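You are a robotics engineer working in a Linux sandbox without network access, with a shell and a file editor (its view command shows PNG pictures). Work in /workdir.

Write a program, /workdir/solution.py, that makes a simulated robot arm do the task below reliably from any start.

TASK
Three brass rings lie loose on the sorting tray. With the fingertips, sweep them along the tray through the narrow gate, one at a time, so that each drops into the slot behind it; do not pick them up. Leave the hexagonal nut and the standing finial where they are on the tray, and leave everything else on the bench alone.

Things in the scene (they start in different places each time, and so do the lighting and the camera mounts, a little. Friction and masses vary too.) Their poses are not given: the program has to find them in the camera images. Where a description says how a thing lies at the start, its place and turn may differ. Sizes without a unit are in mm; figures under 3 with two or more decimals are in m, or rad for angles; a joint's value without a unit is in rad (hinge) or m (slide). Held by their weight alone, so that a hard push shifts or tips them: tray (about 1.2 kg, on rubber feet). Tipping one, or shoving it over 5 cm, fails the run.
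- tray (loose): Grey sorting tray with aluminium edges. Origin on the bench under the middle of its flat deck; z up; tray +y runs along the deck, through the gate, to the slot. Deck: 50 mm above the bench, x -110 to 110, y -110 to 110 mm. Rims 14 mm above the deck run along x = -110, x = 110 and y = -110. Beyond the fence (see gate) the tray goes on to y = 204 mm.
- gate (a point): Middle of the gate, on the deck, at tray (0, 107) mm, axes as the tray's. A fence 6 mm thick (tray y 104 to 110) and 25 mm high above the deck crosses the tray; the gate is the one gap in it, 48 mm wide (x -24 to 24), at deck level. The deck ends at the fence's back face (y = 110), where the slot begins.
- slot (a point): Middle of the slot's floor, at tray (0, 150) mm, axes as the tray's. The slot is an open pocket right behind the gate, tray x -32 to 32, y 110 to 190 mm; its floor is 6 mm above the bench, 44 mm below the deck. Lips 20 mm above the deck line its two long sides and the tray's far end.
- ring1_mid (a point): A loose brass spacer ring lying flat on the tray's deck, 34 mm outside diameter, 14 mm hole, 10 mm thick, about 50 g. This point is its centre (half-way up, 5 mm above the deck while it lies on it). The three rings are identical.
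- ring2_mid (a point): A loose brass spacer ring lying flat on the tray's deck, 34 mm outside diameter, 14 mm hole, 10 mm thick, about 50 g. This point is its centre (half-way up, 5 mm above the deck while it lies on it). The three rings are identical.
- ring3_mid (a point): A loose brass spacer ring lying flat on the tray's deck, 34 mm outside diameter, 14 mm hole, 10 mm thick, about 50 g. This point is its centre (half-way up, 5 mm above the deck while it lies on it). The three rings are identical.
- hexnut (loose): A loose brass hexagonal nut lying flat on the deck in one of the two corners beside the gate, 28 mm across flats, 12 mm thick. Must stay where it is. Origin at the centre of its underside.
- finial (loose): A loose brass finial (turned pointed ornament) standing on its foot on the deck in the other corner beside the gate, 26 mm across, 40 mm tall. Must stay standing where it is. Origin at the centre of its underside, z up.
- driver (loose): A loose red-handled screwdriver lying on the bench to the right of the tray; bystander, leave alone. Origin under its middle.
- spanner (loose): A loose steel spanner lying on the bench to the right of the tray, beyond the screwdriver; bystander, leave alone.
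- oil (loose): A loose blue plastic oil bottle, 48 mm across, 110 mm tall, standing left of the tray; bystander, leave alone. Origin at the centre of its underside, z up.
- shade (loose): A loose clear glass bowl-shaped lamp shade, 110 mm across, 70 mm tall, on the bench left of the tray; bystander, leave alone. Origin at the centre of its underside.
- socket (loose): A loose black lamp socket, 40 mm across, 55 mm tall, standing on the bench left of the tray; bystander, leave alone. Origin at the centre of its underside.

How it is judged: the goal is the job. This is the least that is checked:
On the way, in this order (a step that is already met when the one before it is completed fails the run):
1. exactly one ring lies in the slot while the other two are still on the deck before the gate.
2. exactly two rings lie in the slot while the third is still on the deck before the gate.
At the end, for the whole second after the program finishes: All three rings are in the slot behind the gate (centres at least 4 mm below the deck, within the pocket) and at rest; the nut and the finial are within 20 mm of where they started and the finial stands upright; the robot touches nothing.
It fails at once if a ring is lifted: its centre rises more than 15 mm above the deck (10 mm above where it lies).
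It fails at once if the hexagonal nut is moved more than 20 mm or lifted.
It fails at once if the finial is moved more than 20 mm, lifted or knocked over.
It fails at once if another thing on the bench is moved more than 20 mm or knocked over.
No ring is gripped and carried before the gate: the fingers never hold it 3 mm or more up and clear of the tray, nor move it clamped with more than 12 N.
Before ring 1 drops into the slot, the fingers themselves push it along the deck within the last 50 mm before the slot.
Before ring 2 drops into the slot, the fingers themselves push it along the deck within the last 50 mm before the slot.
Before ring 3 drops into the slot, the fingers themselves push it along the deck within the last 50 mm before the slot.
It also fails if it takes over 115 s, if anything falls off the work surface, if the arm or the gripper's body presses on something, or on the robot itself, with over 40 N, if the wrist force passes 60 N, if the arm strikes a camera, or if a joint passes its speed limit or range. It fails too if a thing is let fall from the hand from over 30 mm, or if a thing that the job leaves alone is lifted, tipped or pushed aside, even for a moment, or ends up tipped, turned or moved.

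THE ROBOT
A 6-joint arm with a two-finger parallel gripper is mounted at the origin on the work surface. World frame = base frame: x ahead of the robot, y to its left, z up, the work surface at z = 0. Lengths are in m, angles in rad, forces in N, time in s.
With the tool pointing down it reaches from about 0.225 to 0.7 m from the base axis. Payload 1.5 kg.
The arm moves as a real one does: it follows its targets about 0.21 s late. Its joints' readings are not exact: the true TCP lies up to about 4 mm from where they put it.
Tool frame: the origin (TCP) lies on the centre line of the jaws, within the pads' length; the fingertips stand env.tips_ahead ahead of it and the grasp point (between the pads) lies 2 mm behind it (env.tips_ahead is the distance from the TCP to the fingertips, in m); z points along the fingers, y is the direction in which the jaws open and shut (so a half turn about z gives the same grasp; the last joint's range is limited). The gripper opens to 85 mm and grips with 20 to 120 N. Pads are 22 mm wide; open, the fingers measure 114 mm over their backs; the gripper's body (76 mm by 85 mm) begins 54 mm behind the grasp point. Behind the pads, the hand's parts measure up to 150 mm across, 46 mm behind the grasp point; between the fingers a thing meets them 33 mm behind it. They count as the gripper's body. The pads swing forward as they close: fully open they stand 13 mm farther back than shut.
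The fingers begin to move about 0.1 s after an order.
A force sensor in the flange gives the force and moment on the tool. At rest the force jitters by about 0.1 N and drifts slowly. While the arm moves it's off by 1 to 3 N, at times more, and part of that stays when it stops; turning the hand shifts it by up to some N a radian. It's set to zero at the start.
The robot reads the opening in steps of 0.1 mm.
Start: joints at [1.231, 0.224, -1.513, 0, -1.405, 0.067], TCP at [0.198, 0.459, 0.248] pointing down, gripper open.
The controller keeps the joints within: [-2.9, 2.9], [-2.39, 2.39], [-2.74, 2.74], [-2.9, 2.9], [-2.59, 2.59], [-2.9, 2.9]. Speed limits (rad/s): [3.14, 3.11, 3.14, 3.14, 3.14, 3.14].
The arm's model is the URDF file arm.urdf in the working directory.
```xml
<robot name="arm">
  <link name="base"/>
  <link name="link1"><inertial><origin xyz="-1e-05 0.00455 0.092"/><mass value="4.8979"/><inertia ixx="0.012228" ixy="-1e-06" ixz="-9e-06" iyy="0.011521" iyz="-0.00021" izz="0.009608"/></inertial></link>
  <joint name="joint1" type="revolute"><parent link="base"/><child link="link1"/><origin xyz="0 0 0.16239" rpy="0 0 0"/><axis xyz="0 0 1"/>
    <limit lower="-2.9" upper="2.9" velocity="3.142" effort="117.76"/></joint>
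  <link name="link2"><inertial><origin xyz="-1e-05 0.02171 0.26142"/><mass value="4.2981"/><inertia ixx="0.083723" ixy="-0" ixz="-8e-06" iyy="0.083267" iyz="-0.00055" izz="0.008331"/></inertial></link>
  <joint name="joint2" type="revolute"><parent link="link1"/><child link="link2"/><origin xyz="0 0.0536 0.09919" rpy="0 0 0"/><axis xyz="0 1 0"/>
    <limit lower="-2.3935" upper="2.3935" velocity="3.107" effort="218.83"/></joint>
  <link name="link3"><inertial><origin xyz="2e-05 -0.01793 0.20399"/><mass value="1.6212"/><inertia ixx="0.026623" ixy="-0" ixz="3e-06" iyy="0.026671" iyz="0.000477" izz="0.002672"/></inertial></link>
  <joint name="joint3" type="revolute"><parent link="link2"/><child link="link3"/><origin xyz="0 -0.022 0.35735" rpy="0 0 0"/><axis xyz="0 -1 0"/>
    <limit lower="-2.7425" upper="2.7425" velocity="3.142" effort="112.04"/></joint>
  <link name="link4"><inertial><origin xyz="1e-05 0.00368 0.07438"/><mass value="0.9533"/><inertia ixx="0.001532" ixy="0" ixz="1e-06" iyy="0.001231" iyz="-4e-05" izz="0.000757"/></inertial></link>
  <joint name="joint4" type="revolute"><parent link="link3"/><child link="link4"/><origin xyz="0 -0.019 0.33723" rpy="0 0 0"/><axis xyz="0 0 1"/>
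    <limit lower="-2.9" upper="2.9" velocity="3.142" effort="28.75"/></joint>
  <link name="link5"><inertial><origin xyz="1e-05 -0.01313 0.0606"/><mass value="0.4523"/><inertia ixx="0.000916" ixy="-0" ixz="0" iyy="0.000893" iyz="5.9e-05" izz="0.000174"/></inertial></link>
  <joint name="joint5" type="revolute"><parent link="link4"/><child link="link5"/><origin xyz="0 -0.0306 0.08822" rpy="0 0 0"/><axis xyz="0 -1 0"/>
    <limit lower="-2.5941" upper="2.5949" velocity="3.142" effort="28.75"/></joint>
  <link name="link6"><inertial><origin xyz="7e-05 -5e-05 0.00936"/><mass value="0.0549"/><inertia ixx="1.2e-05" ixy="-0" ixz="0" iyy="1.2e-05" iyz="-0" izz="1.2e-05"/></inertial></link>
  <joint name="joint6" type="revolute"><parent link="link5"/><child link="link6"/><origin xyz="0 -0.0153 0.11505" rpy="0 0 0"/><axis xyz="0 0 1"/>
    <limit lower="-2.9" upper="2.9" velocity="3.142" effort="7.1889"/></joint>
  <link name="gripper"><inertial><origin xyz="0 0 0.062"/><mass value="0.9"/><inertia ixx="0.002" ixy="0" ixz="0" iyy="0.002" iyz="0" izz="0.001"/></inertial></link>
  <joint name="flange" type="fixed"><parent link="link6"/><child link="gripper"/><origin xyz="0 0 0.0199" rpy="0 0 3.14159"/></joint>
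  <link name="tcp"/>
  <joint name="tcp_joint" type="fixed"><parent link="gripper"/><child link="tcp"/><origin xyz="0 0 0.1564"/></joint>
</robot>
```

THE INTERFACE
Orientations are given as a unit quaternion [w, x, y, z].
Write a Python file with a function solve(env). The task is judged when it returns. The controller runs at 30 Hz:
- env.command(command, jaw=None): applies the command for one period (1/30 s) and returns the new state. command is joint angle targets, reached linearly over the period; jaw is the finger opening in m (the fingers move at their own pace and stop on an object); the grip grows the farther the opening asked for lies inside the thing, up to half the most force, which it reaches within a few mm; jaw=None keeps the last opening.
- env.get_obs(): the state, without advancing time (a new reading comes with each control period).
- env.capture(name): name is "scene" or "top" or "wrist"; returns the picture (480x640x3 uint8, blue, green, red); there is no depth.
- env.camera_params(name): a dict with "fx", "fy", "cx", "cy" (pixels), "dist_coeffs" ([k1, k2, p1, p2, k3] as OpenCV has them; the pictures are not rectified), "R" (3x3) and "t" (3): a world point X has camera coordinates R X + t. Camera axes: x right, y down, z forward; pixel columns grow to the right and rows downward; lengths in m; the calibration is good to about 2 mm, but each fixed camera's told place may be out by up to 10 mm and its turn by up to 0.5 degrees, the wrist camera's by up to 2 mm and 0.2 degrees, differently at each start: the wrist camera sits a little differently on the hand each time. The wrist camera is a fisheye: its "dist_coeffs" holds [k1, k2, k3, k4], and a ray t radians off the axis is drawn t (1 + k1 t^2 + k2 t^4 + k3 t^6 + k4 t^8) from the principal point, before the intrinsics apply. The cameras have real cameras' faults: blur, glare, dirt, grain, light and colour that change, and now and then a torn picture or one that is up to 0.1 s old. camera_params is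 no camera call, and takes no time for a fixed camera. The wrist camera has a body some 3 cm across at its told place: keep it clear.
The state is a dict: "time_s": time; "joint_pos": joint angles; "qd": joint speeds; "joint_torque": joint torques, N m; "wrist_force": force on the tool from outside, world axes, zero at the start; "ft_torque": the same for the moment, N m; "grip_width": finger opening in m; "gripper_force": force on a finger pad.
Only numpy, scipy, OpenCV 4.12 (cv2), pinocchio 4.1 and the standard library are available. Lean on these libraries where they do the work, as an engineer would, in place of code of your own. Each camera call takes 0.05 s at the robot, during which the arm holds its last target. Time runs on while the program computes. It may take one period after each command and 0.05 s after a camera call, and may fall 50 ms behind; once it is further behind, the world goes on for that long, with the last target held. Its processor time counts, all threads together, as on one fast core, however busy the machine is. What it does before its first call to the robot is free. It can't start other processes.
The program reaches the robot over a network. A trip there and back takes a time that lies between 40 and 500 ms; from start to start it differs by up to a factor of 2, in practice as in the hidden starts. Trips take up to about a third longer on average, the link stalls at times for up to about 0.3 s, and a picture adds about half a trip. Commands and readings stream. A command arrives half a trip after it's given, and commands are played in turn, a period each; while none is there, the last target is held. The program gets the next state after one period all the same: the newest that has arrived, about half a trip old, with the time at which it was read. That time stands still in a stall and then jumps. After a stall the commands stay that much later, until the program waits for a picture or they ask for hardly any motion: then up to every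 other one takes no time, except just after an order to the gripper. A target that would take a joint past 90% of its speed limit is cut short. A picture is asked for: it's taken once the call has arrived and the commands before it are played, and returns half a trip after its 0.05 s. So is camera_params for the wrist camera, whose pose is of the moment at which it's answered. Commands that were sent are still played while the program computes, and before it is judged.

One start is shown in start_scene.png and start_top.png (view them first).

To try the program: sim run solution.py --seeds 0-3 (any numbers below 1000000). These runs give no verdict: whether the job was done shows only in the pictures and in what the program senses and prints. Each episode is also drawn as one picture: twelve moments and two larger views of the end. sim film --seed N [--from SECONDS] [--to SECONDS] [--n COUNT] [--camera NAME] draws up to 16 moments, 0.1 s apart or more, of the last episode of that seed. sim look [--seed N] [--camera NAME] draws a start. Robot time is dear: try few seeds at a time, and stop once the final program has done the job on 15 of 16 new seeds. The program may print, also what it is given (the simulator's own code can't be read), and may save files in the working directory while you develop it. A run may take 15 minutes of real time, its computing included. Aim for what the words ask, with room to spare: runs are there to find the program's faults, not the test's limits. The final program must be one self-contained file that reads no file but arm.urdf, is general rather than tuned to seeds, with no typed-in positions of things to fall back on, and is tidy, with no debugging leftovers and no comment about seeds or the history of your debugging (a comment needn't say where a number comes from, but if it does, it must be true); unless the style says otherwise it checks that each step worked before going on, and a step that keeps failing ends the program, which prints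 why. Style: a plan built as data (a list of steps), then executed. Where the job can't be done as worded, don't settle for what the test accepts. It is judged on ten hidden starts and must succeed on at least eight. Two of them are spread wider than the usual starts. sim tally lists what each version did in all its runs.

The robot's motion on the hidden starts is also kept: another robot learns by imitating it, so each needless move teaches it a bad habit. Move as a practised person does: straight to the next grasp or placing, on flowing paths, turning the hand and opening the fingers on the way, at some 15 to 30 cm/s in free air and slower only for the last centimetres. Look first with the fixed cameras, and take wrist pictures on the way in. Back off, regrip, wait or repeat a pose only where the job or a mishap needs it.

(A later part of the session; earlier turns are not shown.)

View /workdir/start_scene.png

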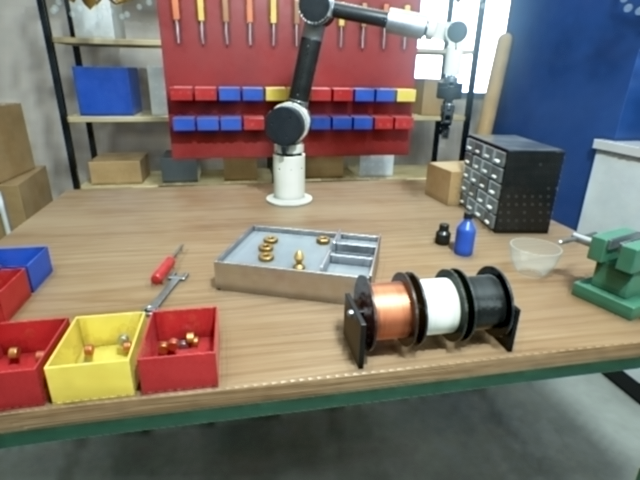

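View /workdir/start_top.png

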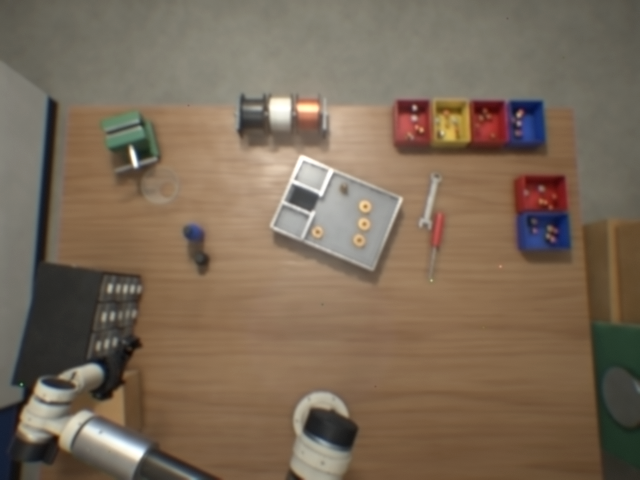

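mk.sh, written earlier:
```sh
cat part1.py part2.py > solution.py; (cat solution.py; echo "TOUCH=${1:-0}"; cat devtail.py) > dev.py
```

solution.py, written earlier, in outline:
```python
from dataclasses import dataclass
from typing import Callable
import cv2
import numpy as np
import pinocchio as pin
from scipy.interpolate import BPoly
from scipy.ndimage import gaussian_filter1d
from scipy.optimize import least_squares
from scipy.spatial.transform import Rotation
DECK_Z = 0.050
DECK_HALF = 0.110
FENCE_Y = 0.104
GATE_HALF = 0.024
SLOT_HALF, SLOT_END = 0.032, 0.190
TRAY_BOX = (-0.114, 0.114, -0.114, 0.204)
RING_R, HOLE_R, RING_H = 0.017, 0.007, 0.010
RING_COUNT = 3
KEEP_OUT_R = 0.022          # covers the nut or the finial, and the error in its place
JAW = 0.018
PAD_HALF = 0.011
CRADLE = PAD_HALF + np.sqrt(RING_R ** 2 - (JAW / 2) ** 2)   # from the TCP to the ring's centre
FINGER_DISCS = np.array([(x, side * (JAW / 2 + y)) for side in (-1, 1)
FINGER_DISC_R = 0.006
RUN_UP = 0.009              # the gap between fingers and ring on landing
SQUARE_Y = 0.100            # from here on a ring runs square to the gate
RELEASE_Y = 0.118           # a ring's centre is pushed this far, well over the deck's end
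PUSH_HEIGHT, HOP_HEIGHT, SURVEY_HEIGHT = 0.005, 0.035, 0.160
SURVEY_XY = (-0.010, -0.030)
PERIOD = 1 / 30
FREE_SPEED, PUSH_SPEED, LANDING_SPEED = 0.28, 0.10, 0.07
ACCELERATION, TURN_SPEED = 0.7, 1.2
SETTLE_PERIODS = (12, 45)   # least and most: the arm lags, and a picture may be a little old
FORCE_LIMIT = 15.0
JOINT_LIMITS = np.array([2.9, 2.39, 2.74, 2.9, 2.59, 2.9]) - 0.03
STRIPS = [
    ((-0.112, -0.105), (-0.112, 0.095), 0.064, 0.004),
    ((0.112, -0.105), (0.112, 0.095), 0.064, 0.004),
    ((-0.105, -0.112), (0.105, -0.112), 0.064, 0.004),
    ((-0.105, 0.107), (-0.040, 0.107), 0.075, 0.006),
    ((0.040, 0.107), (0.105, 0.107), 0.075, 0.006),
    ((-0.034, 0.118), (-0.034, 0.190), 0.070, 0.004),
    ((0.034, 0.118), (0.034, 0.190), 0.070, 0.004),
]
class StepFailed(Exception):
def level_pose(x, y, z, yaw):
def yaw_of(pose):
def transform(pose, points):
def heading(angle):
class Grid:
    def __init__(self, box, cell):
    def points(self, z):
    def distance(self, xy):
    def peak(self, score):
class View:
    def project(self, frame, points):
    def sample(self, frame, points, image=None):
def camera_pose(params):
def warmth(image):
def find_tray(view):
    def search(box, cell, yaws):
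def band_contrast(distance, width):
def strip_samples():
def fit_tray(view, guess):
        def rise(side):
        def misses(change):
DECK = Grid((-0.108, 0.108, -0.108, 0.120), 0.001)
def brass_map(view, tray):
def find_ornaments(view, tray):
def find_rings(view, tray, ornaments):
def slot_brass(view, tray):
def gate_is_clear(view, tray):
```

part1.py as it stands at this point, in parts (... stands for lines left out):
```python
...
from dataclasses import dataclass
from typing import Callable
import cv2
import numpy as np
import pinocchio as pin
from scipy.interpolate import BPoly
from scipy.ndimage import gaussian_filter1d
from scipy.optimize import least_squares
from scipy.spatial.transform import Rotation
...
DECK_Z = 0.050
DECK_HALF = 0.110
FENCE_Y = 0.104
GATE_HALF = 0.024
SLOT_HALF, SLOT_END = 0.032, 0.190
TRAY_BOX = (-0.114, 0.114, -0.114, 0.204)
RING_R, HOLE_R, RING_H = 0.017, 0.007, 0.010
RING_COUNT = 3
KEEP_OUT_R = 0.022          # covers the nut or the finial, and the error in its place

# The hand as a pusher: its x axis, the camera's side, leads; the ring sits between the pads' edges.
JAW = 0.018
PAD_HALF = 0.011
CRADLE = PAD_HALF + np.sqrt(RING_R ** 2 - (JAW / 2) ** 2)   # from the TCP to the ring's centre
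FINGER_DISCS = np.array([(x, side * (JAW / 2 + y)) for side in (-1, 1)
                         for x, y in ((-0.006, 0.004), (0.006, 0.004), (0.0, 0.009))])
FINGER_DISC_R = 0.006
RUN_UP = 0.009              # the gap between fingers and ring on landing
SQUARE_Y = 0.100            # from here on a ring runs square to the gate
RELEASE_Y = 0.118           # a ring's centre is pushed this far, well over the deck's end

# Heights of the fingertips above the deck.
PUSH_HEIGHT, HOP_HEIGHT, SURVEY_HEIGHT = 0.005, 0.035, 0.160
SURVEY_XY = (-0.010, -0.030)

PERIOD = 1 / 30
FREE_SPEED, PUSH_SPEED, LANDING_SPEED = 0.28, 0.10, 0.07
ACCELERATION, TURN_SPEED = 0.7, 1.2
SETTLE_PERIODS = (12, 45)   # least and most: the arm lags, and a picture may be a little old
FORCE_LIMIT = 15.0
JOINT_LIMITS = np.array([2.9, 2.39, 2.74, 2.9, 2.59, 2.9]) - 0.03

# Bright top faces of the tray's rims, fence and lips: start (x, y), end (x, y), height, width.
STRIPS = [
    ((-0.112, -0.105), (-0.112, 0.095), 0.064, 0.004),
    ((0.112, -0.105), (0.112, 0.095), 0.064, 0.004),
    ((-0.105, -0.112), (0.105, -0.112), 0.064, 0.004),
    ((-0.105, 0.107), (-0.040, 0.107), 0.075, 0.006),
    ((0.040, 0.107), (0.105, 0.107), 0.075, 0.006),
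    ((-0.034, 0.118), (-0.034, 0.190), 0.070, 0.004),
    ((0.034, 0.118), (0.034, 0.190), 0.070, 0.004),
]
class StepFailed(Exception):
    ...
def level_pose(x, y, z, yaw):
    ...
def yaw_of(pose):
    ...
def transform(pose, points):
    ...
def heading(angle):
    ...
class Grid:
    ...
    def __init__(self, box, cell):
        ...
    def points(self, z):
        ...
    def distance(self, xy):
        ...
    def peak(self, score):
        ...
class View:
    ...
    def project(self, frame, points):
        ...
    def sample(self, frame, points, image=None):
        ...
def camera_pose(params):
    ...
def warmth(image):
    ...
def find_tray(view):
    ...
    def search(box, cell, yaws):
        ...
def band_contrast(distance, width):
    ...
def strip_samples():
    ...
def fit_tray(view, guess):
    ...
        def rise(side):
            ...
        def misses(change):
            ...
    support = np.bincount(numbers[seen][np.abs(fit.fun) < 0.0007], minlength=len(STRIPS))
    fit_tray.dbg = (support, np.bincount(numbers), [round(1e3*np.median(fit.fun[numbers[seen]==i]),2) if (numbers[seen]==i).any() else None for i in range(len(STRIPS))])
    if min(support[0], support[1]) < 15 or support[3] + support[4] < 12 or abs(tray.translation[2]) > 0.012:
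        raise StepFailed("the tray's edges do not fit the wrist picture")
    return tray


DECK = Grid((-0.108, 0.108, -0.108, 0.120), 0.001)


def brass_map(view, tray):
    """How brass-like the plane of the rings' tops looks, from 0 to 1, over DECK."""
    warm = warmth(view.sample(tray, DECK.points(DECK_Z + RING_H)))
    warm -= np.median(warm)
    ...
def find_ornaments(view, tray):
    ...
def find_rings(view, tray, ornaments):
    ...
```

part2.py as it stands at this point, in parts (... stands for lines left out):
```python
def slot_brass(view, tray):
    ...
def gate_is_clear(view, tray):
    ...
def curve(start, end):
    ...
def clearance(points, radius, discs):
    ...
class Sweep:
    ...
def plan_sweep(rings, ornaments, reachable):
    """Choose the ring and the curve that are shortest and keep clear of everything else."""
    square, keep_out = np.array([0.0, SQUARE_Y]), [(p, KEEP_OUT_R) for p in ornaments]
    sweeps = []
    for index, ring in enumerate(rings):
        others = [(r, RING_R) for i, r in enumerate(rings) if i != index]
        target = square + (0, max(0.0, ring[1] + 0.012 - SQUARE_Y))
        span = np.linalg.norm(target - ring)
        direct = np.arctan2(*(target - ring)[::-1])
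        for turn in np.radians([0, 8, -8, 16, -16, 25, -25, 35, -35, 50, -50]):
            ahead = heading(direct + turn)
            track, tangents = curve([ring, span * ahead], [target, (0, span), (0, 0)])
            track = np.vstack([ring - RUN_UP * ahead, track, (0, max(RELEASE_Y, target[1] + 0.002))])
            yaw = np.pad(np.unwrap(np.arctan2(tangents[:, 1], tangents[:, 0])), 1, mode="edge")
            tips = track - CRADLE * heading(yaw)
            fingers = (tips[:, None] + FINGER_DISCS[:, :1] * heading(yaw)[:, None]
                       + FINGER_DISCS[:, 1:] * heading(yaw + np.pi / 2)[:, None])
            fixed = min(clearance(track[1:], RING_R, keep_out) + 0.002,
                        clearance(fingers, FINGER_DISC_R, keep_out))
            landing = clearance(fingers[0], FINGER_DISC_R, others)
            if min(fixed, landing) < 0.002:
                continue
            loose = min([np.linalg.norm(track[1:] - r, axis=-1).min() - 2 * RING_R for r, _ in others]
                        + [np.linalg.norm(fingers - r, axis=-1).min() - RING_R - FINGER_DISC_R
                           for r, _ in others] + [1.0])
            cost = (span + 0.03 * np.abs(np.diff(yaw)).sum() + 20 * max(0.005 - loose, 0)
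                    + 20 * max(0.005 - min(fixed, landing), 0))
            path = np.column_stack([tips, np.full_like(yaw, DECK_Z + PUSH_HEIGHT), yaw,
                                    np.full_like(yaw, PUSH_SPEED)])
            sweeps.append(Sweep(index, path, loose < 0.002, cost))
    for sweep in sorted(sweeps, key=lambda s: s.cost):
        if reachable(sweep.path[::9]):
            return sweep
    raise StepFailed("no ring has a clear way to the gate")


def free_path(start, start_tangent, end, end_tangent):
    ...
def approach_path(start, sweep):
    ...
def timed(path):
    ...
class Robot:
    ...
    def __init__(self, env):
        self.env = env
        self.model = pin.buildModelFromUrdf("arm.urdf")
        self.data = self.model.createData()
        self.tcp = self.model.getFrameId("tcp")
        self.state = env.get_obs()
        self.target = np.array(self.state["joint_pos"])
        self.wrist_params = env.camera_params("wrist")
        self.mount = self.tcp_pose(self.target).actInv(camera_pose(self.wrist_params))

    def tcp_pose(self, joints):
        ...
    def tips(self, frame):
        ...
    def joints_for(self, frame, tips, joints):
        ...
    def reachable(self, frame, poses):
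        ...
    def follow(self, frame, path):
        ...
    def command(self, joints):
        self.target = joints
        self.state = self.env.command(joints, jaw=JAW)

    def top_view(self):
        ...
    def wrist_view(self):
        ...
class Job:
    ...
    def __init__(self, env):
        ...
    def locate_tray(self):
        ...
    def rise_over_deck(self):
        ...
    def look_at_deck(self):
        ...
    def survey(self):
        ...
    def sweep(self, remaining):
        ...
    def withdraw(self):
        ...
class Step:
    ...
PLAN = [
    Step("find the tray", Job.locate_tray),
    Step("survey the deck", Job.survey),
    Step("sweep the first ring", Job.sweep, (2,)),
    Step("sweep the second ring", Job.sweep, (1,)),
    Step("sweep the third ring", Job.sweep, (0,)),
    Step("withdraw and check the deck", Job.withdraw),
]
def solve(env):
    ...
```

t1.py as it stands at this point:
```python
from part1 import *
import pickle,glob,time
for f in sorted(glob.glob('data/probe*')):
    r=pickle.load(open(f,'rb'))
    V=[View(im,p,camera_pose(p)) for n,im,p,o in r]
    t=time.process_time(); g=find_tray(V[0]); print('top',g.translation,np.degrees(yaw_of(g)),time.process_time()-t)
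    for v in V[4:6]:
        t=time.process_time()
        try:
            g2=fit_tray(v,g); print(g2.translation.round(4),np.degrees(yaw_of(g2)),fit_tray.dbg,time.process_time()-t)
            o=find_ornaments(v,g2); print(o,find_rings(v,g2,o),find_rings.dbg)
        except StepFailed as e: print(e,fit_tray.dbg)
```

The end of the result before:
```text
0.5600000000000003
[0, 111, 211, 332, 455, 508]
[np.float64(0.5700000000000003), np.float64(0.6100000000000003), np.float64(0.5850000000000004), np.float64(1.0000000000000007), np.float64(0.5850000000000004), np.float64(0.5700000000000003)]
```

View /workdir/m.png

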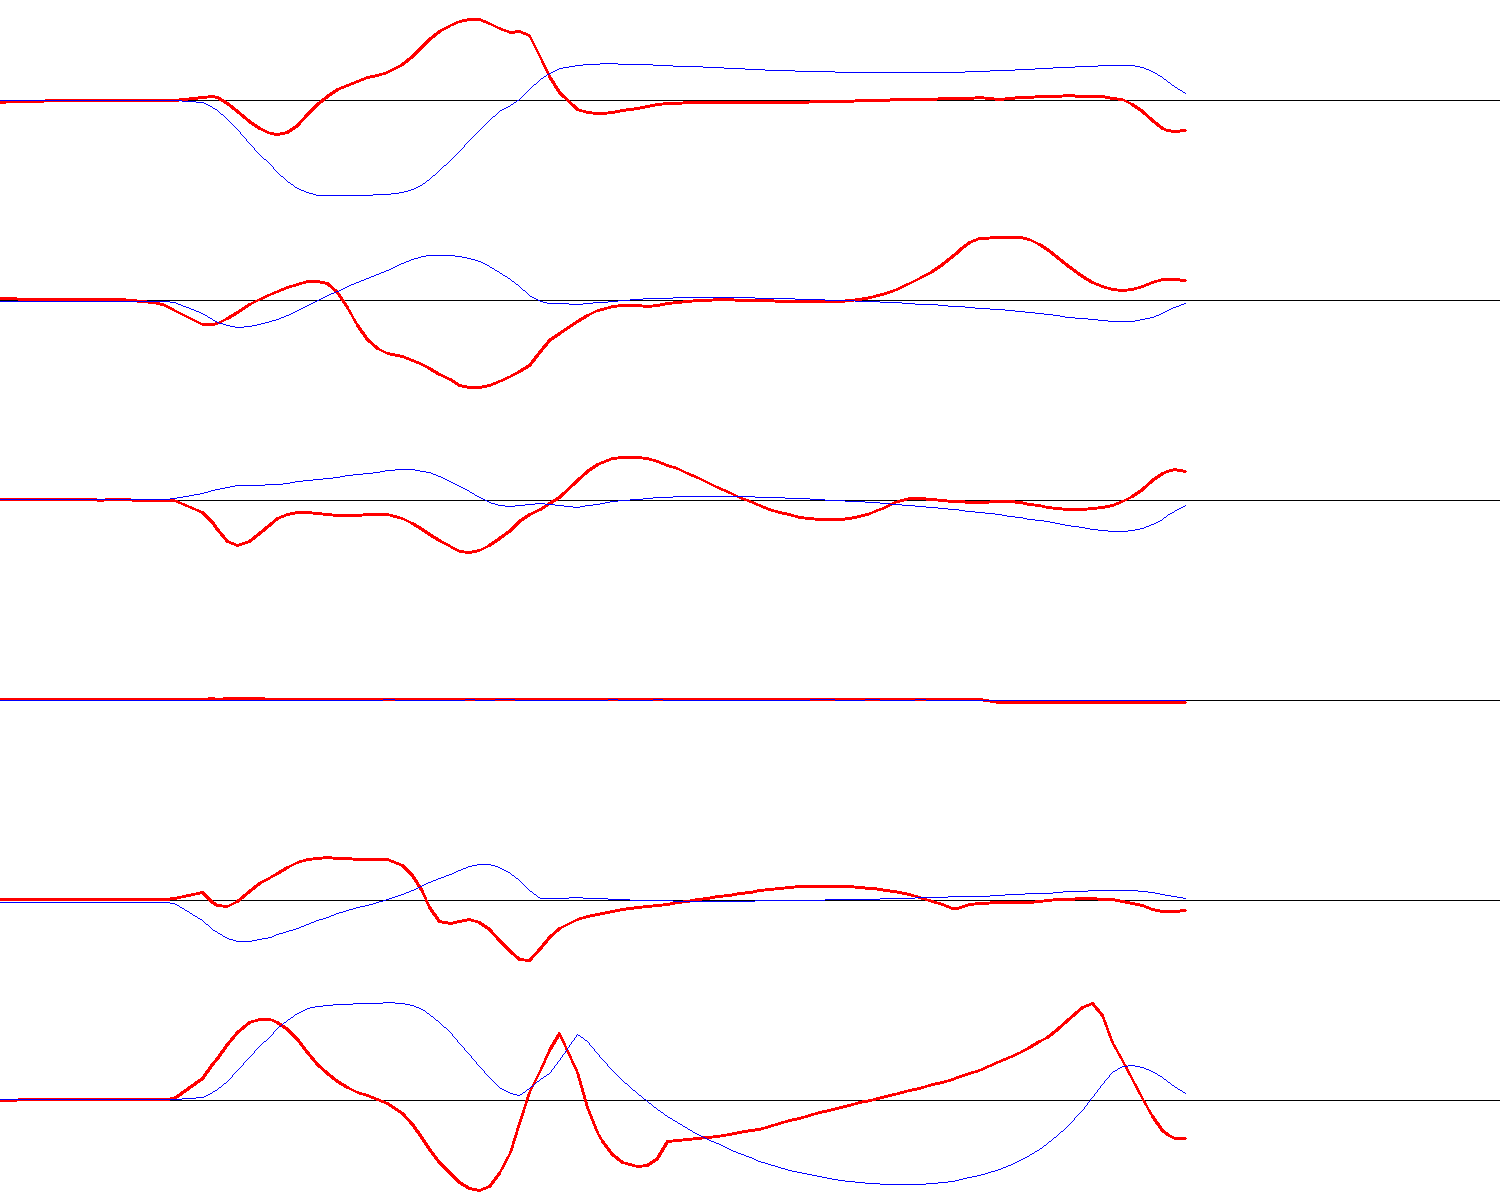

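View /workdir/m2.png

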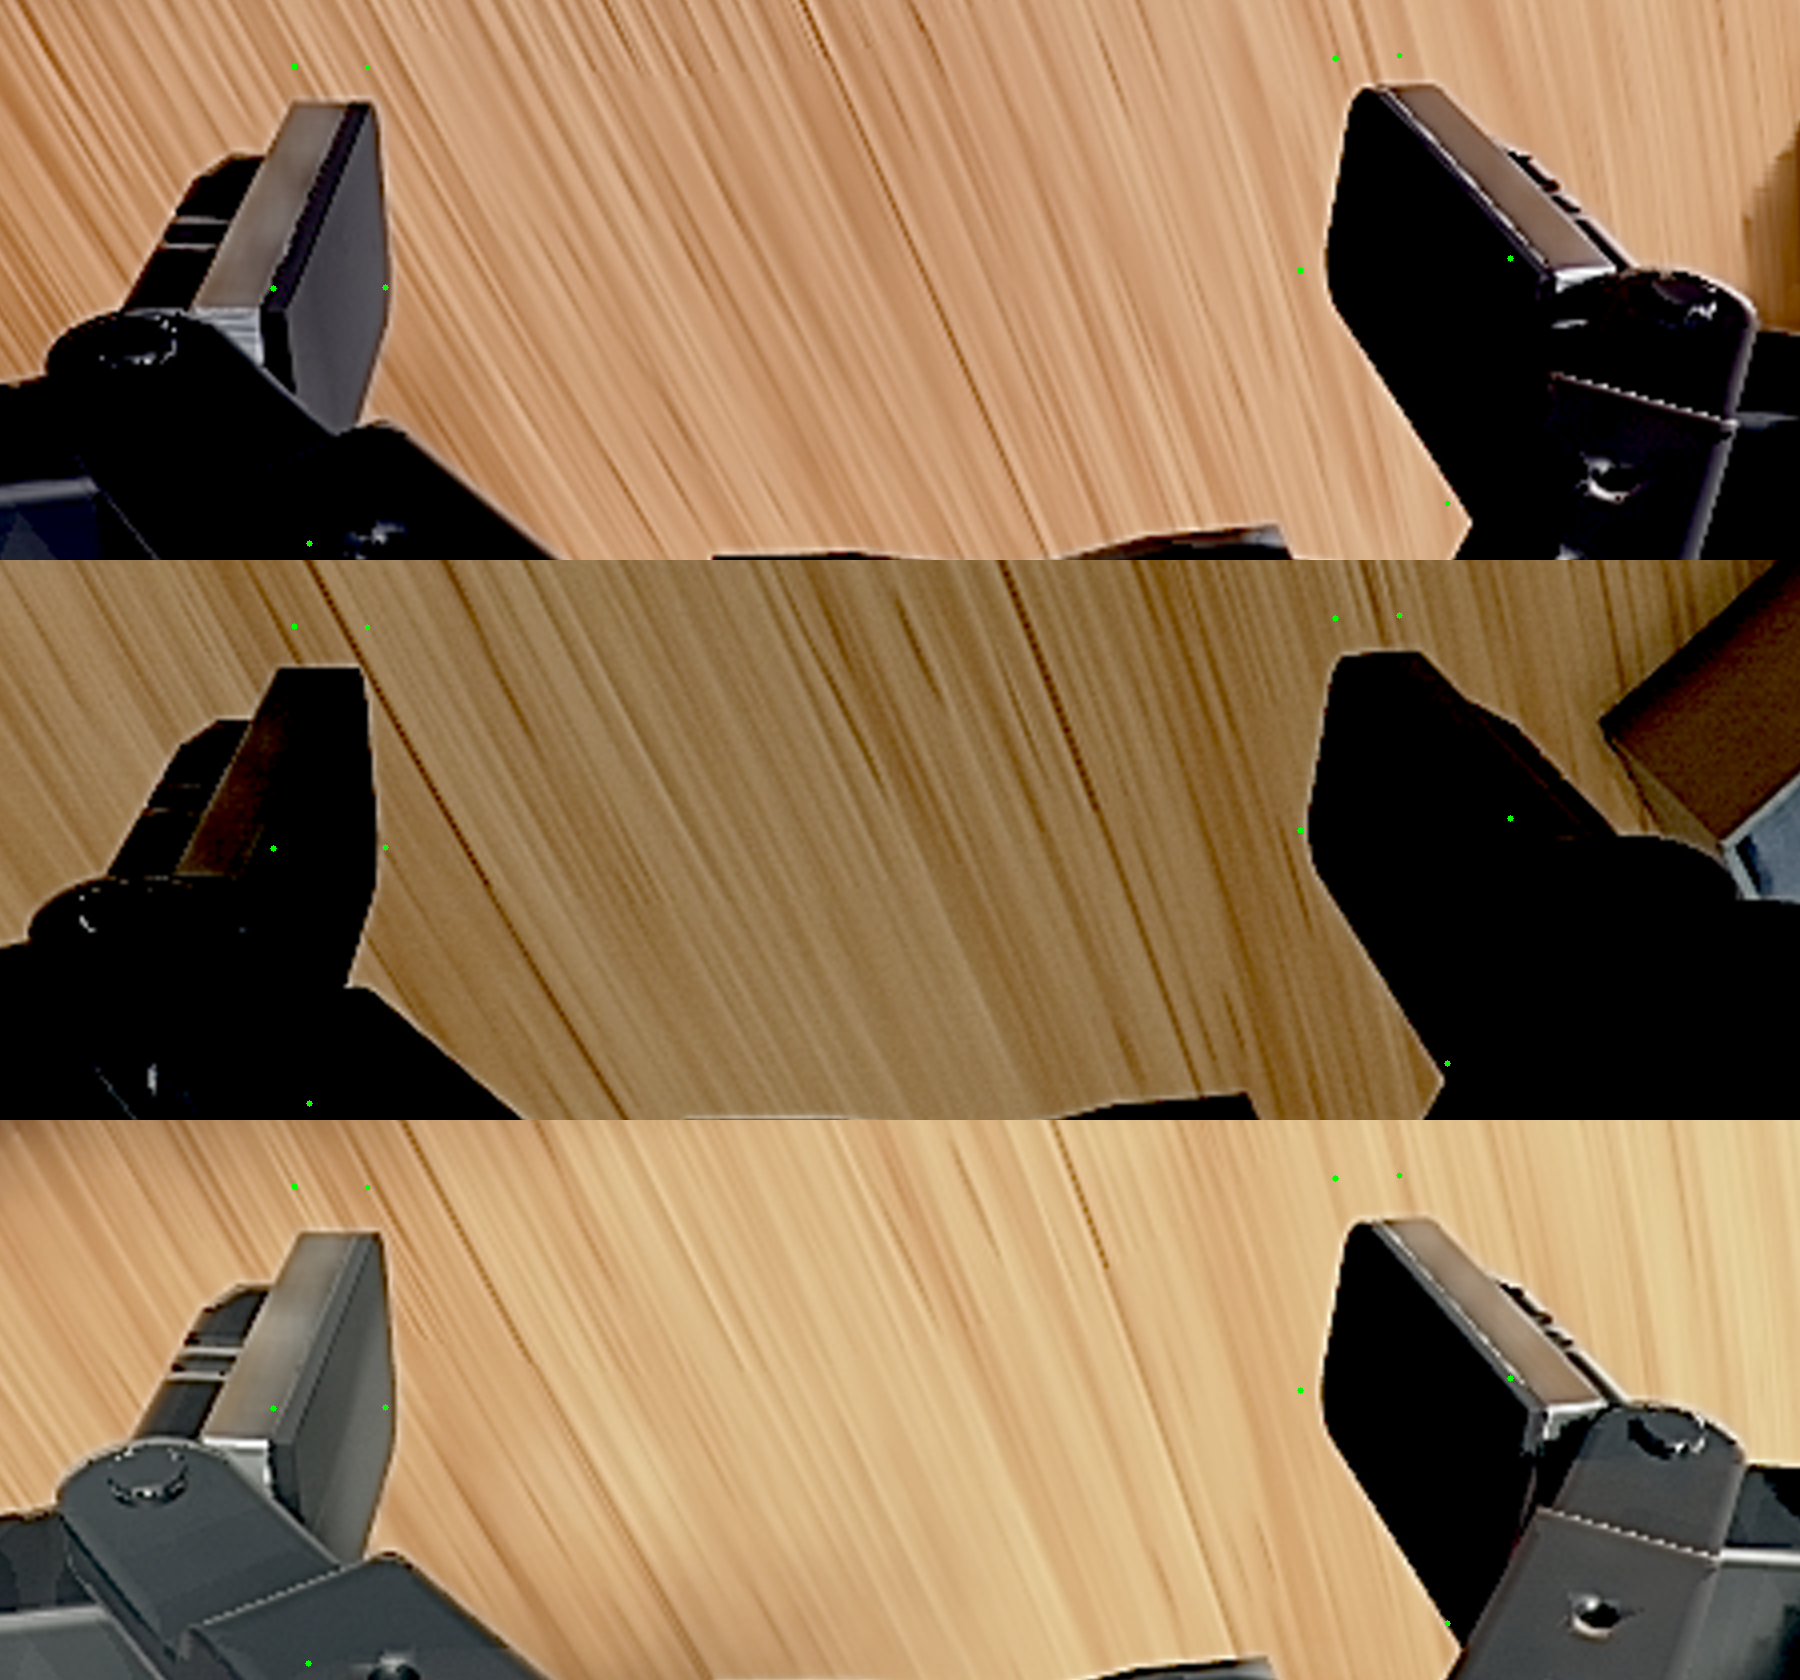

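```bash
cd /workdir; cat > idn2.py <<'E'
import pickle,sys,numpy as np,glob,cv2
from scipy.optimize import least_squares
segs=[]
for f in sorted(glob.glob('data/run_*')):
    r,log,T=pickle.load(open(f,'rb'))
    gaps=[0]+[i for i in range(1,len(log)) if log[i,0]-log[i-1,0]>.4]
    for a,b in list(zip(gaps,gaps[1:]))[1:4]:
        L=log[a:b]
        if len(L)>80: segs.append(L)
dt=1/120; N=int(5.5/dt); t=np.arange(N)*dt
U=np.array([[np.interp(t,np.arange(len(L))/30,L[:,1+j]) for j in range(6)] for L in segs])
def simu(U,p):
    tf,b,Ti,F=p; u=U[...,0].copy(); q=u.copy(); I=0*q; out=np.empty_like(U)
    for k in range(U.shape[-1]):
        u+=(U[...,k]-u)*(1-np.exp(-dt/tf)); e=u-q; I+=e*dt/Ti; tau=e+I
        q+=np.sign(tau)*np.maximum(np.abs(tau)-F,0)*(1-np.exp(-dt/b)); out[...,k]=q
    return out
# time map from the wrist and base joints: local delay as a function of time
Q=simu(U,(.08,.02,.2,.002))
TM=[]
for s,L in enumerate(segs):
    tm=L[:,0]-L[0,0]; ds=np.arange(.2,.9,.004)
    d=ds[np.argmin([np.abs(L[:,7]-np.interp(tm-d,t,Q[s,0])).mean() for d in ds])]
    TM.append((tm,d,np.abs(L[:,7]-np.interp(tm-d,t,Q[s,0])).max()))
print([(round(a[1],2),round(a[2],4)) for a in TM])
good=[s for s in range(len(segs)) if TM[s][2]<.012]; print(good)
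J=[0,1,2,4]
def res(x,plot=False):
    R=[]
    P=np.exp(x[:13]); tf=P[0]; b,Ti,F=P[1:].reshape(3,4)
    Qs=simu(U[good][:,J],(tf,b,Ti,F))
    for i,s in enumerate(good):
        R.append(np.array([segs[s][:,7+j]-np.interp(TM[s][0]-x[13+i],t,Qs[i,k]) for k,j in enumerate(J)])[:,30:])
    return np.hstack(R) if plot else np.hstack(R).ravel()
x0=np.r_[np.log([.08]+[.02]*4+[.2]*4+[.003]*4),[TM[s][1] for s in good]]
f=least_squares(res,x0,loss='soft_l1',f_scale=.0005,diff_step=1e-3,max_nfev=40)
print(np.exp(f.x[0]),np.exp(f.x[1:13]).reshape(3,4).round(4),f.x[13:].round(2)); R=res(f.x,1); print(R.std(1),np.median(np.abs(R),1))
E
python3 idn2.py
```

```text
[(np.float64(0.5), np.float64(0.0073)), (np.float64(0.56), np.float64(0.0201)), (np.float64(0.54), np.float64(0.0052)), (np.float64(0.55), np.float64(0.0121)), (np.float64(0.45), np.float64(0.006)), (np.float64(0.5), np.float64(0.0101)), (np.float64(0.53), np.float64(0.0194)), (np.float64(0.44), np.float64(0.0031)), (np.float64(0.44), np.float64(0.0095)), (np.float64(0.47), np.float64(0.0099))]
[0, 2, 4, 5, 7, 8, 9]
0.1462726778846723 [[0.0188 0.0287 0.     0.    ]
 [0.1606 0.1312 0.1898 0.2496]
 [0.0041 0.007  0.0066 0.0042]] [0.43 0.48 0.39 0.44 0.37 0.37 0.37]
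[0.00181271 0.00281757 0.00159848 0.00205875] [0.00106117 0.00046979 0.00081854 0.00036871]
```

```bash
cd /workdir; cat > idn3.py <<'E'
exec(open('idn2.py').read().split('J=[0,1,2,4]')[0])
import pinocchio as pin
M=pin.buildModelFromUrdf('arm.urdf'); D=M.createData(); Fr=M.getFrameId('tcp')
def z(q): pin.framesForwardKinematics(M,D,q); return D.oMf[Fr].translation[2]*1e3
J=[0,1,2,4,5]; good=list(range(len(segs)))
def align(Qs,i):
    L=segs[i]; tm=TM[i][0]; ds=np.arange(-.15,.2,.002)+TM[i][1]
    E=np.array([L[:,7+j]-np.interp(tm[None]-ds[:,None],t,Qs[i,k]) for k,j in enumerate(J)])
    from scipy.ndimage import uniform_filter1d
    c=uniform_filter1d((E[[0,4]]**2).sum(0)+.2*(E**2).sum(0),7,axis=1)
    return tm-ds[c.argmin(0)]
def model(x):
    P=np.exp(x); return simu(U[:,J],(P[0],*P[1:].reshape(3,5)))
x=np.log([.1]+[.02]*5+[.16]*5+[.004,.005,.005,.003,.003]); x0=x.copy()
for it in range(5):
    Qs=model(x); A=[align(Qs,i) for i in good]
    def res(x):
        Qs=model(x); R=[]
        for i in good:
            r=np.array([segs[i][:,7+j]-np.interp(A[i],t,Qs[i,k]) for k,j in enumerate(J)])
            v=np.array([np.interp(A[i],t,np.gradient(Qs[i,k])/dt) for k in range(5)])
            r-=v*(r*v).sum(0)/((v*v).sum(0)+1e-3); R.append(r[:,25:])
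        return np.r_[np.hstack(R).ravel(),(x-x0)*.001]
    f=least_squares(res,x,loss='soft_l1',f_scale=.0005,diff_step=1e-3,max_nfev=10); x=f.x
    print(np.exp(x[0]).round(3),np.exp(x[1:]).reshape(3,5).round(4).tolist(),f.fun[:-16].reshape(5,-1).std(1).round(5))
Qs=model(x); im=np.full((1500,1200,3),255,np.uint8)
for i in good:
    zm=np.array([z(q) for q in segs[i][:,7:13]]); q6=np.zeros((len(zm),6)); q6[:,J]=np.array([np.interp(A[i],t,Qs[i,k]) for k in range(5)]).T
    zs=np.array([z(q) for q in q6]); z0=z(segs[i][-1,1:7])
    cv2.line(im,(0,75+150*i),(1200,75+150*i),(0,0,0))
    for zz,c in ((zm,(0,0,255)),(zs,(255,0,0))): cv2.polylines(im,[np.c_[TM[i][0]*270,75+150*i-np.clip(zz-z0,-7,7)*10].astype(np.int32)],0,c,2)
cv2.imwrite('m.png',im); np.save('fit.npy',x)
E
python3 idn3.py
```

View /workdir/m.png

```text
[(np.float64(0.5), np.float64(0.0073)), (np.float64(0.56), np.float64(0.0201)), (np.float64(0.54), np.float64(0.0052)), (np.float64(0.55), np.float64(0.0121)), (np.float64(0.45), np.float64(0.006)), (np.float64(0.5), np.float64(0.0101)), (np.float64(0.53), np.float64(0.0194)), (np.float64(0.44), np.float64(0.0031)), (np.float64(0.44), np.float64(0.0095)), (np.float64(0.47), np.float64(0.0099))]
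[0, 2, 4, 5, 7, 8, 9]
0.12 [[0.0124, 0.0052, 0.0013, 0.0009, 0.0254], [0.3434, 0.2313, 0.2169, 2.004, 0.0431], [0.0015, 0.0046, 0.0065, 0.0013, 0.0007]] [0.00202 0.0019  0.00192 0.00137 0.00156]
0.124 [[0.0104, 0.005, 0.0021, 0.0017, 0.0037], [0.3256, 0.2209, 0.2261, 1.4341, 0.1062], [0.0023, 0.0053, 0.0063, 0.0017, 0.0025]] [0.00201 0.00199 0.00164 0.00123 0.0014 ]
0.126 [[0.0113, 0.0062, 0.0033, 0.0019, 0.0026], [0.3132, 0.2205, 0.2272, 1.3667, 0.129], [0.0024, 0.0053, 0.0062, 0.0018, 0.0023]] [0.00202 0.00202 0.00163 0.00121 0.00138]
0.127 [[0.0115, 0.0062, 0.0035, 0.0019, 0.003], [0.3116, 0.22, 0.2253, 1.3498, 0.1268], [0.0025, 0.0053, 0.0063, 0.0018, 0.0024]] [0.00203 0.00202 0.00164 0.00122 0.00137]
0.127 [[0.0116, 0.0063, 0.0037, 0.0018, 0.0032], [0.3105, 0.2192, 0.2223, 1.3252, 0.1267], [0.0025, 0.0053, 0.0064, 0.0018, 0.0024]] [0.00203 0.00202 0.00163 0.00121 0.00137]
```

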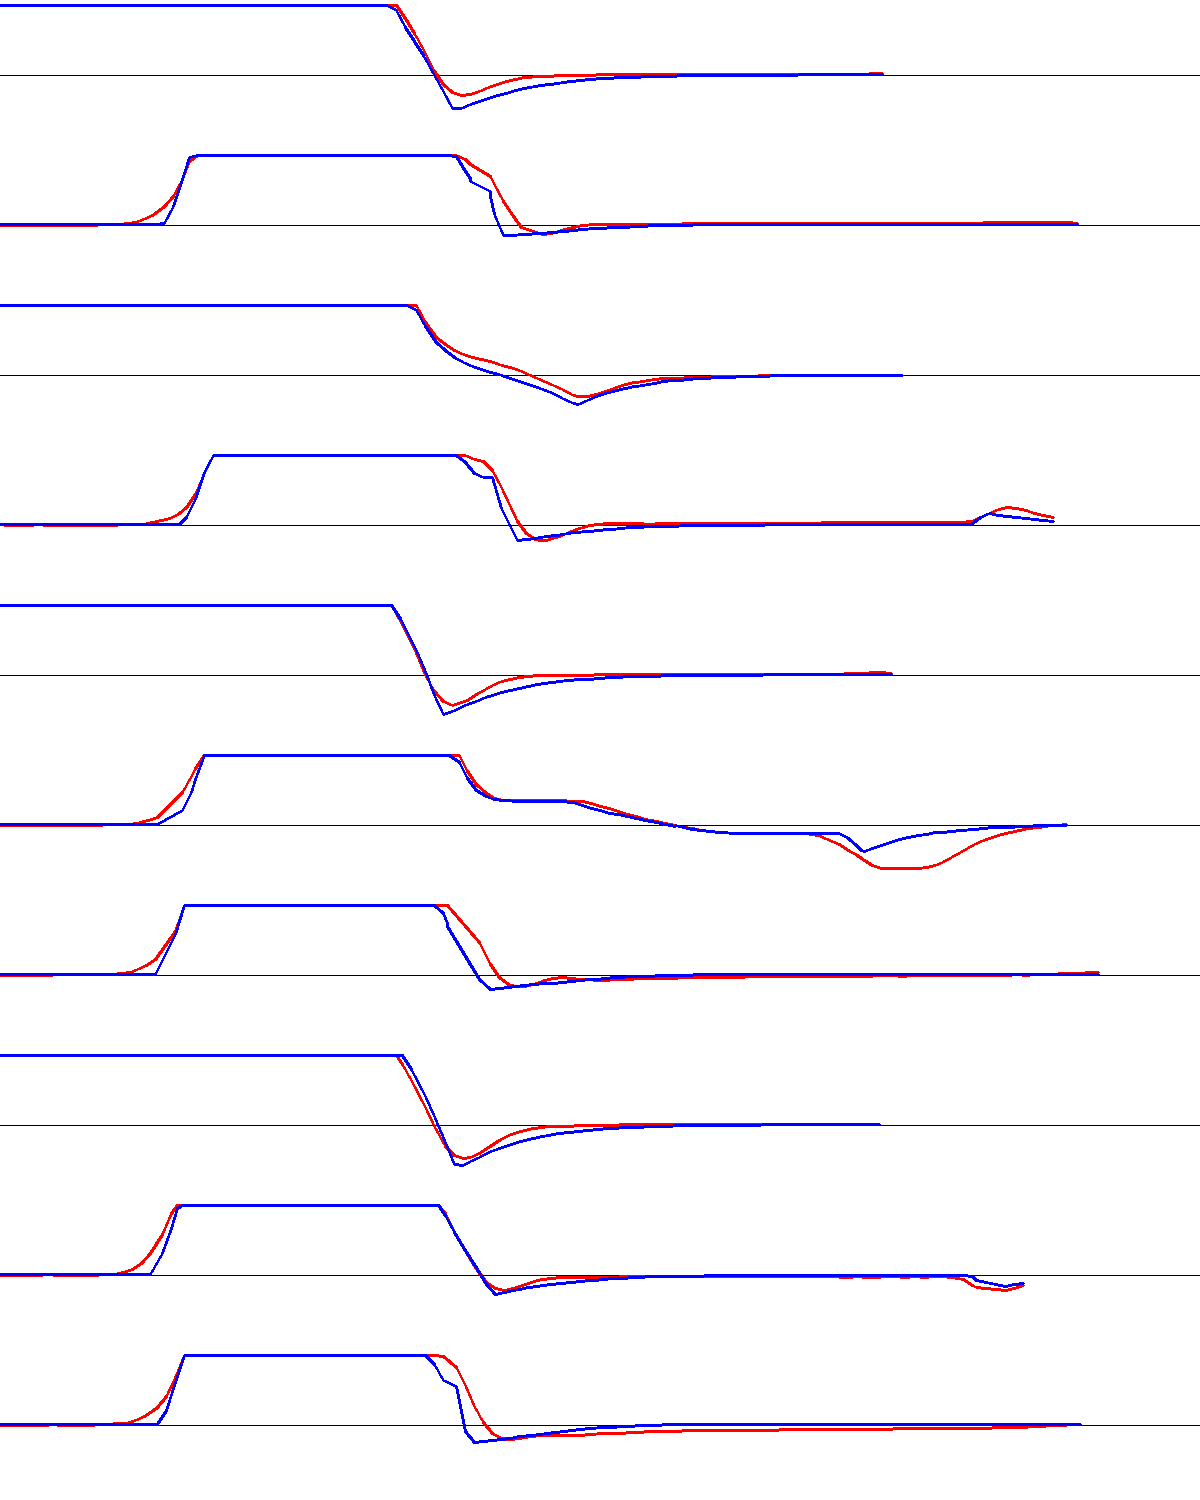

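```bash
cd /workdir; python3 - <<'E'
s=open('part1.py').read()
s=s.replace("JAW = 0.018","JAW = 0.016").replace("RUN_UP = 0.009 ","RUN_UP = 0.012 ").replace("RELEASE_Y = 0.118","RELEASE_Y = 0.123")
s=s.replace("= 0.005, 0.035, 0.160","= 0.0042, 0.035, 0.160")
s=s.replace("LANDING_SPEED = 0.28, 0.10, 0.07","LANDING_SPEED = 0.28, 0.10, 0.035")
s=s.replace("PAD_HALF = 0.011\n","PAD_HALF = 0.011\nOPEN_SETBACK = 0.013        # fully open, the tips stand this much farther back than shut\n")
s=s.replace("JOINT_LIMITS =","""# A joint that reverses sticks for about twice this angle, until its servo makes up the loss.
STICKING = np.array([0.002, 0.0045, 0.005, 0.0, 0.0015, 0.0])
STICKING_RAMP, SERVO_RECOVERY = 0.001, 0.2
JOINT_LIMITS =""")
s=s.replace('''DECK = Grid(''','''def camera_shift(view, hand, opening, tip_z):
    """How far the wrist camera sits from its told place, from the open pads' outline.

    The shift is in the hand's frame; it is None if the outline does not show.
    """
    points, normals = [], []
    for side in (-1, 1):
        inner = side * opening / 2
        for x in np.linspace(-0.008, 0.006, 15):    # the tip's edge of the gripping face
            points.append((x, inner, tip_z))
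            normals.append((0, -side, 0))
        for y in np.linspace(0.002, 0.006, 8):      # the tip's edge on the camera's side
            points.append((PAD_HALF, inner + side * y, tip_z))
            normals.append((1, 0, 0))
    points, normals = np.array(points), np.array(normals, float)
    red = np.sqrt(cv2.GaussianBlur(view.image[..., 2].astype(np.float32), (0, 0), 0.6) + 10)
    wood = cv2.GaussianBlur(view.image[..., 2].astype(np.float32), (0, 0), 0.6)

    def contrast(shifts):
        at = points - shifts[:, None]
        outside, inside = (view.sample(hand, at + d * normals, wood) for d in (0.0004, -0.0004))
        return (outside - inside) / (outside + inside + 40)

    best = np.zeros(3)
    for reach, count in ((0.0048, 17), (0.0006, 9)):
        steps = np.linspace(-reach, reach, count)
        shifts = best + np.stack(np.meshgrid(steps, steps, steps), -1).reshape(-1, 3)
        score = contrast(shifts).mean(axis=1)
        weight = np.maximum(score - 0.95 * score.max(), 0) + 1e-12
        best = weight @ shifts / weight.sum()
    edges = [np.median(part) for part in np.split(contrast(best[None])[0], [15, 23, 38])]
    camera_shift.dbg = np.round(edges, 2)
    return best if min(edges[0], edges[2], max(edges[1], edges[3])) > 0.12 else None


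DECK = Grid(''').replace('''    red = np.sqrt(cv2.GaussianBlur(view.image[..., 2].astype(np.float32), (0, 0), 0.6) + 10)\n''','')
open('part1.py','w').write(s)
s=open('part2.py').read()
s=s.replace('''        self.target = joints
        self.state = self.env.command(joints, jaw=JAW)
''','''        """Send one target, with a fading nudge that helps each joint through a reversal."""
        drag = np.clip(self.drag + (joints - self.target) / STICKING_RAMP, -1, 1)
        self.nudge = self.nudge * np.exp(-PERIOD / SERVO_RECOVERY) + STICKING * (drag - self.drag)
        self.target, self.drag = joints, drag
        self.state = self.env.command(joints + self.nudge, jaw=JAW)
''')
s=s.replace('''        self.wrist_params = env''','''        self.drag, self.nudge = np.zeros(6), np.zeros(6)
        self.wrist_params = env''')
s=s.replace('''            sweeps.append(Sweep''','''            path[:2, 4] = LANDING_SPEED
            sweeps.append(Sweep''')
open('part2.py','w').write(s)
E
sh mk.sh 1
cat > t3.py <<'E'
from solution import *
import solution as S, pickle,glob,time
M=pin.buildModelFromUrdf('arm.urdf'); D=M.createData()
for f in sorted(glob.glob('data/probe*')):
    n,im,p,o=pickle.load(open(f,'rb'))[3]
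    pin.framesForwardKinematics(M,D,o['joint_pos']); T=D.oMf[M.getFrameId('tcp')]
    t=time.process_time(); print(camera_shift(View(im,p,camera_pose(p)),T,o['grip_width'],.004)*1e3,camera_shift.dbg,time.process_time()-t)
dt=1/120
exec('def simu'+open('idn2.py').read().split('def simu')[1].split('# time')[0])
class Env:
    tips_ahead=.017
    def __init__(s): s.c=[]
    def get_obs(s): return dict(joint_pos=np.array([0,.24,-1.56,0,-1.34,-1.5]),wrist_force=np.zeros(3))
    def camera_params(s,n): return p
    def command(s,q,jaw): s.c.append(q); return s.get_obs()
P=np.exp(np.load('fit.npy')); ST=S.STICKING.copy(); J=[0,1,2,4,5]
for gain,ramp in ((0,.001),(1,.0003),(1,.001),(1,.003),(.7,.001)):
  S.STICKING=ST*gain; S.STICKING_RAMP=ramp; rng=np.random.default_rng(0); out=[]
  for k in range(8):
    e=Env(); r=Robot(e); tray=level_pose(rng.uniform(.48,.63),rng.uniform(-.13,.1),0,rng.uniform(-.4,.4))
    r.target=r.joints_for(tray,[-.01,-.03,.21,np.pi/2],r.target)
    rings=[np.array([x+rng.uniform(-.005,.005),rng.uniform(-.04,-.02)]) for x in (-.056,0,.056)]; orn=[np.array([-.075,.06]),np.array([.075,.06])]
    while rings:
        s=plan_sweep(rings,orn,lambda p:True); e.c=[r.target]
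        r.follow(tray,np.vstack([approach_path(r.tips(tray),s),s.path[1:]]))
        for _ in range(15): r.command(r.target)
        C=np.array(e.c); t=np.arange(0,len(C)/30,dt); U=np.array([np.interp(t,np.arange(len(C))/30,C[:,j]) for j in J])
        b,Ti,F=P[1:].reshape(3,5); Q=np.zeros((len(t),6)); Q[:,J]=simu(U,(P[0],b,Ti,F*rng.uniform(.7,1.3,5))).T
        X=np.array([tray.actInv(r.tcp_pose(q)).translation for q in Q]); dz=(X[:,2]-.017-DECK_Z-PUSH_HEIGHT)*1e3
        ring=rings.pop(s.ring); i0=np.argmin(X[:,1]); i=i0+np.argmax(np.linalg.norm(X[i0:,:2]-ring,axis=1)<CRADLE+.001)
        out.append((dz[i0:].min(),dz[i],dz[i:].max(),len(C)/30))
  out=np.array(out); print(gain,ramp,'mean',out.mean(0).round(2),'min',out.min(0).round(2),'max',out.max(0).round(2))
E
python3 t3.py
```

```text
[ 1.91052898 -1.10905142  2.88291138] [0.45 0.34 0.73 0.36] 0.23834579999999983
[2.79322489 0.34056833 2.27021181] [0.66 0.6  0.65 0.6 ] 0.09951090900000015
[ 3.53600656 -1.3811426   1.80437064] [0.4  0.3  0.73 0.34] 0.088621807
0 0.001 mean [-2.9  -1.57  0.5   4.08] min [-4.64 -4.22 -0.02  3.57] max [-1.02  1.42  3.38  4.4 ]
1 0.0003 mean [-1.84 -0.55  0.47  4.08] min [-3.71 -2.89 -0.    3.57] max [0.01 1.4  2.34 4.4 ]
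1 0.001 mean [-1.71 -0.67  0.42  4.08] min [-3.37 -2.92 -0.    3.57] max [0.01 1.07 2.45 4.4 ]
1 0.003 mean [-1.45 -0.66  0.4   4.08] min [-3.1  -2.23 -0.01  3.57] max [0.01 0.33 2.69 4.4 ]
0.7 0.001 mean [-2.16 -0.95  0.41  4.08] min [-3.88 -3.28 -0.01  3.57] max [-0.19  1.36  2.69  4.4 ]
```

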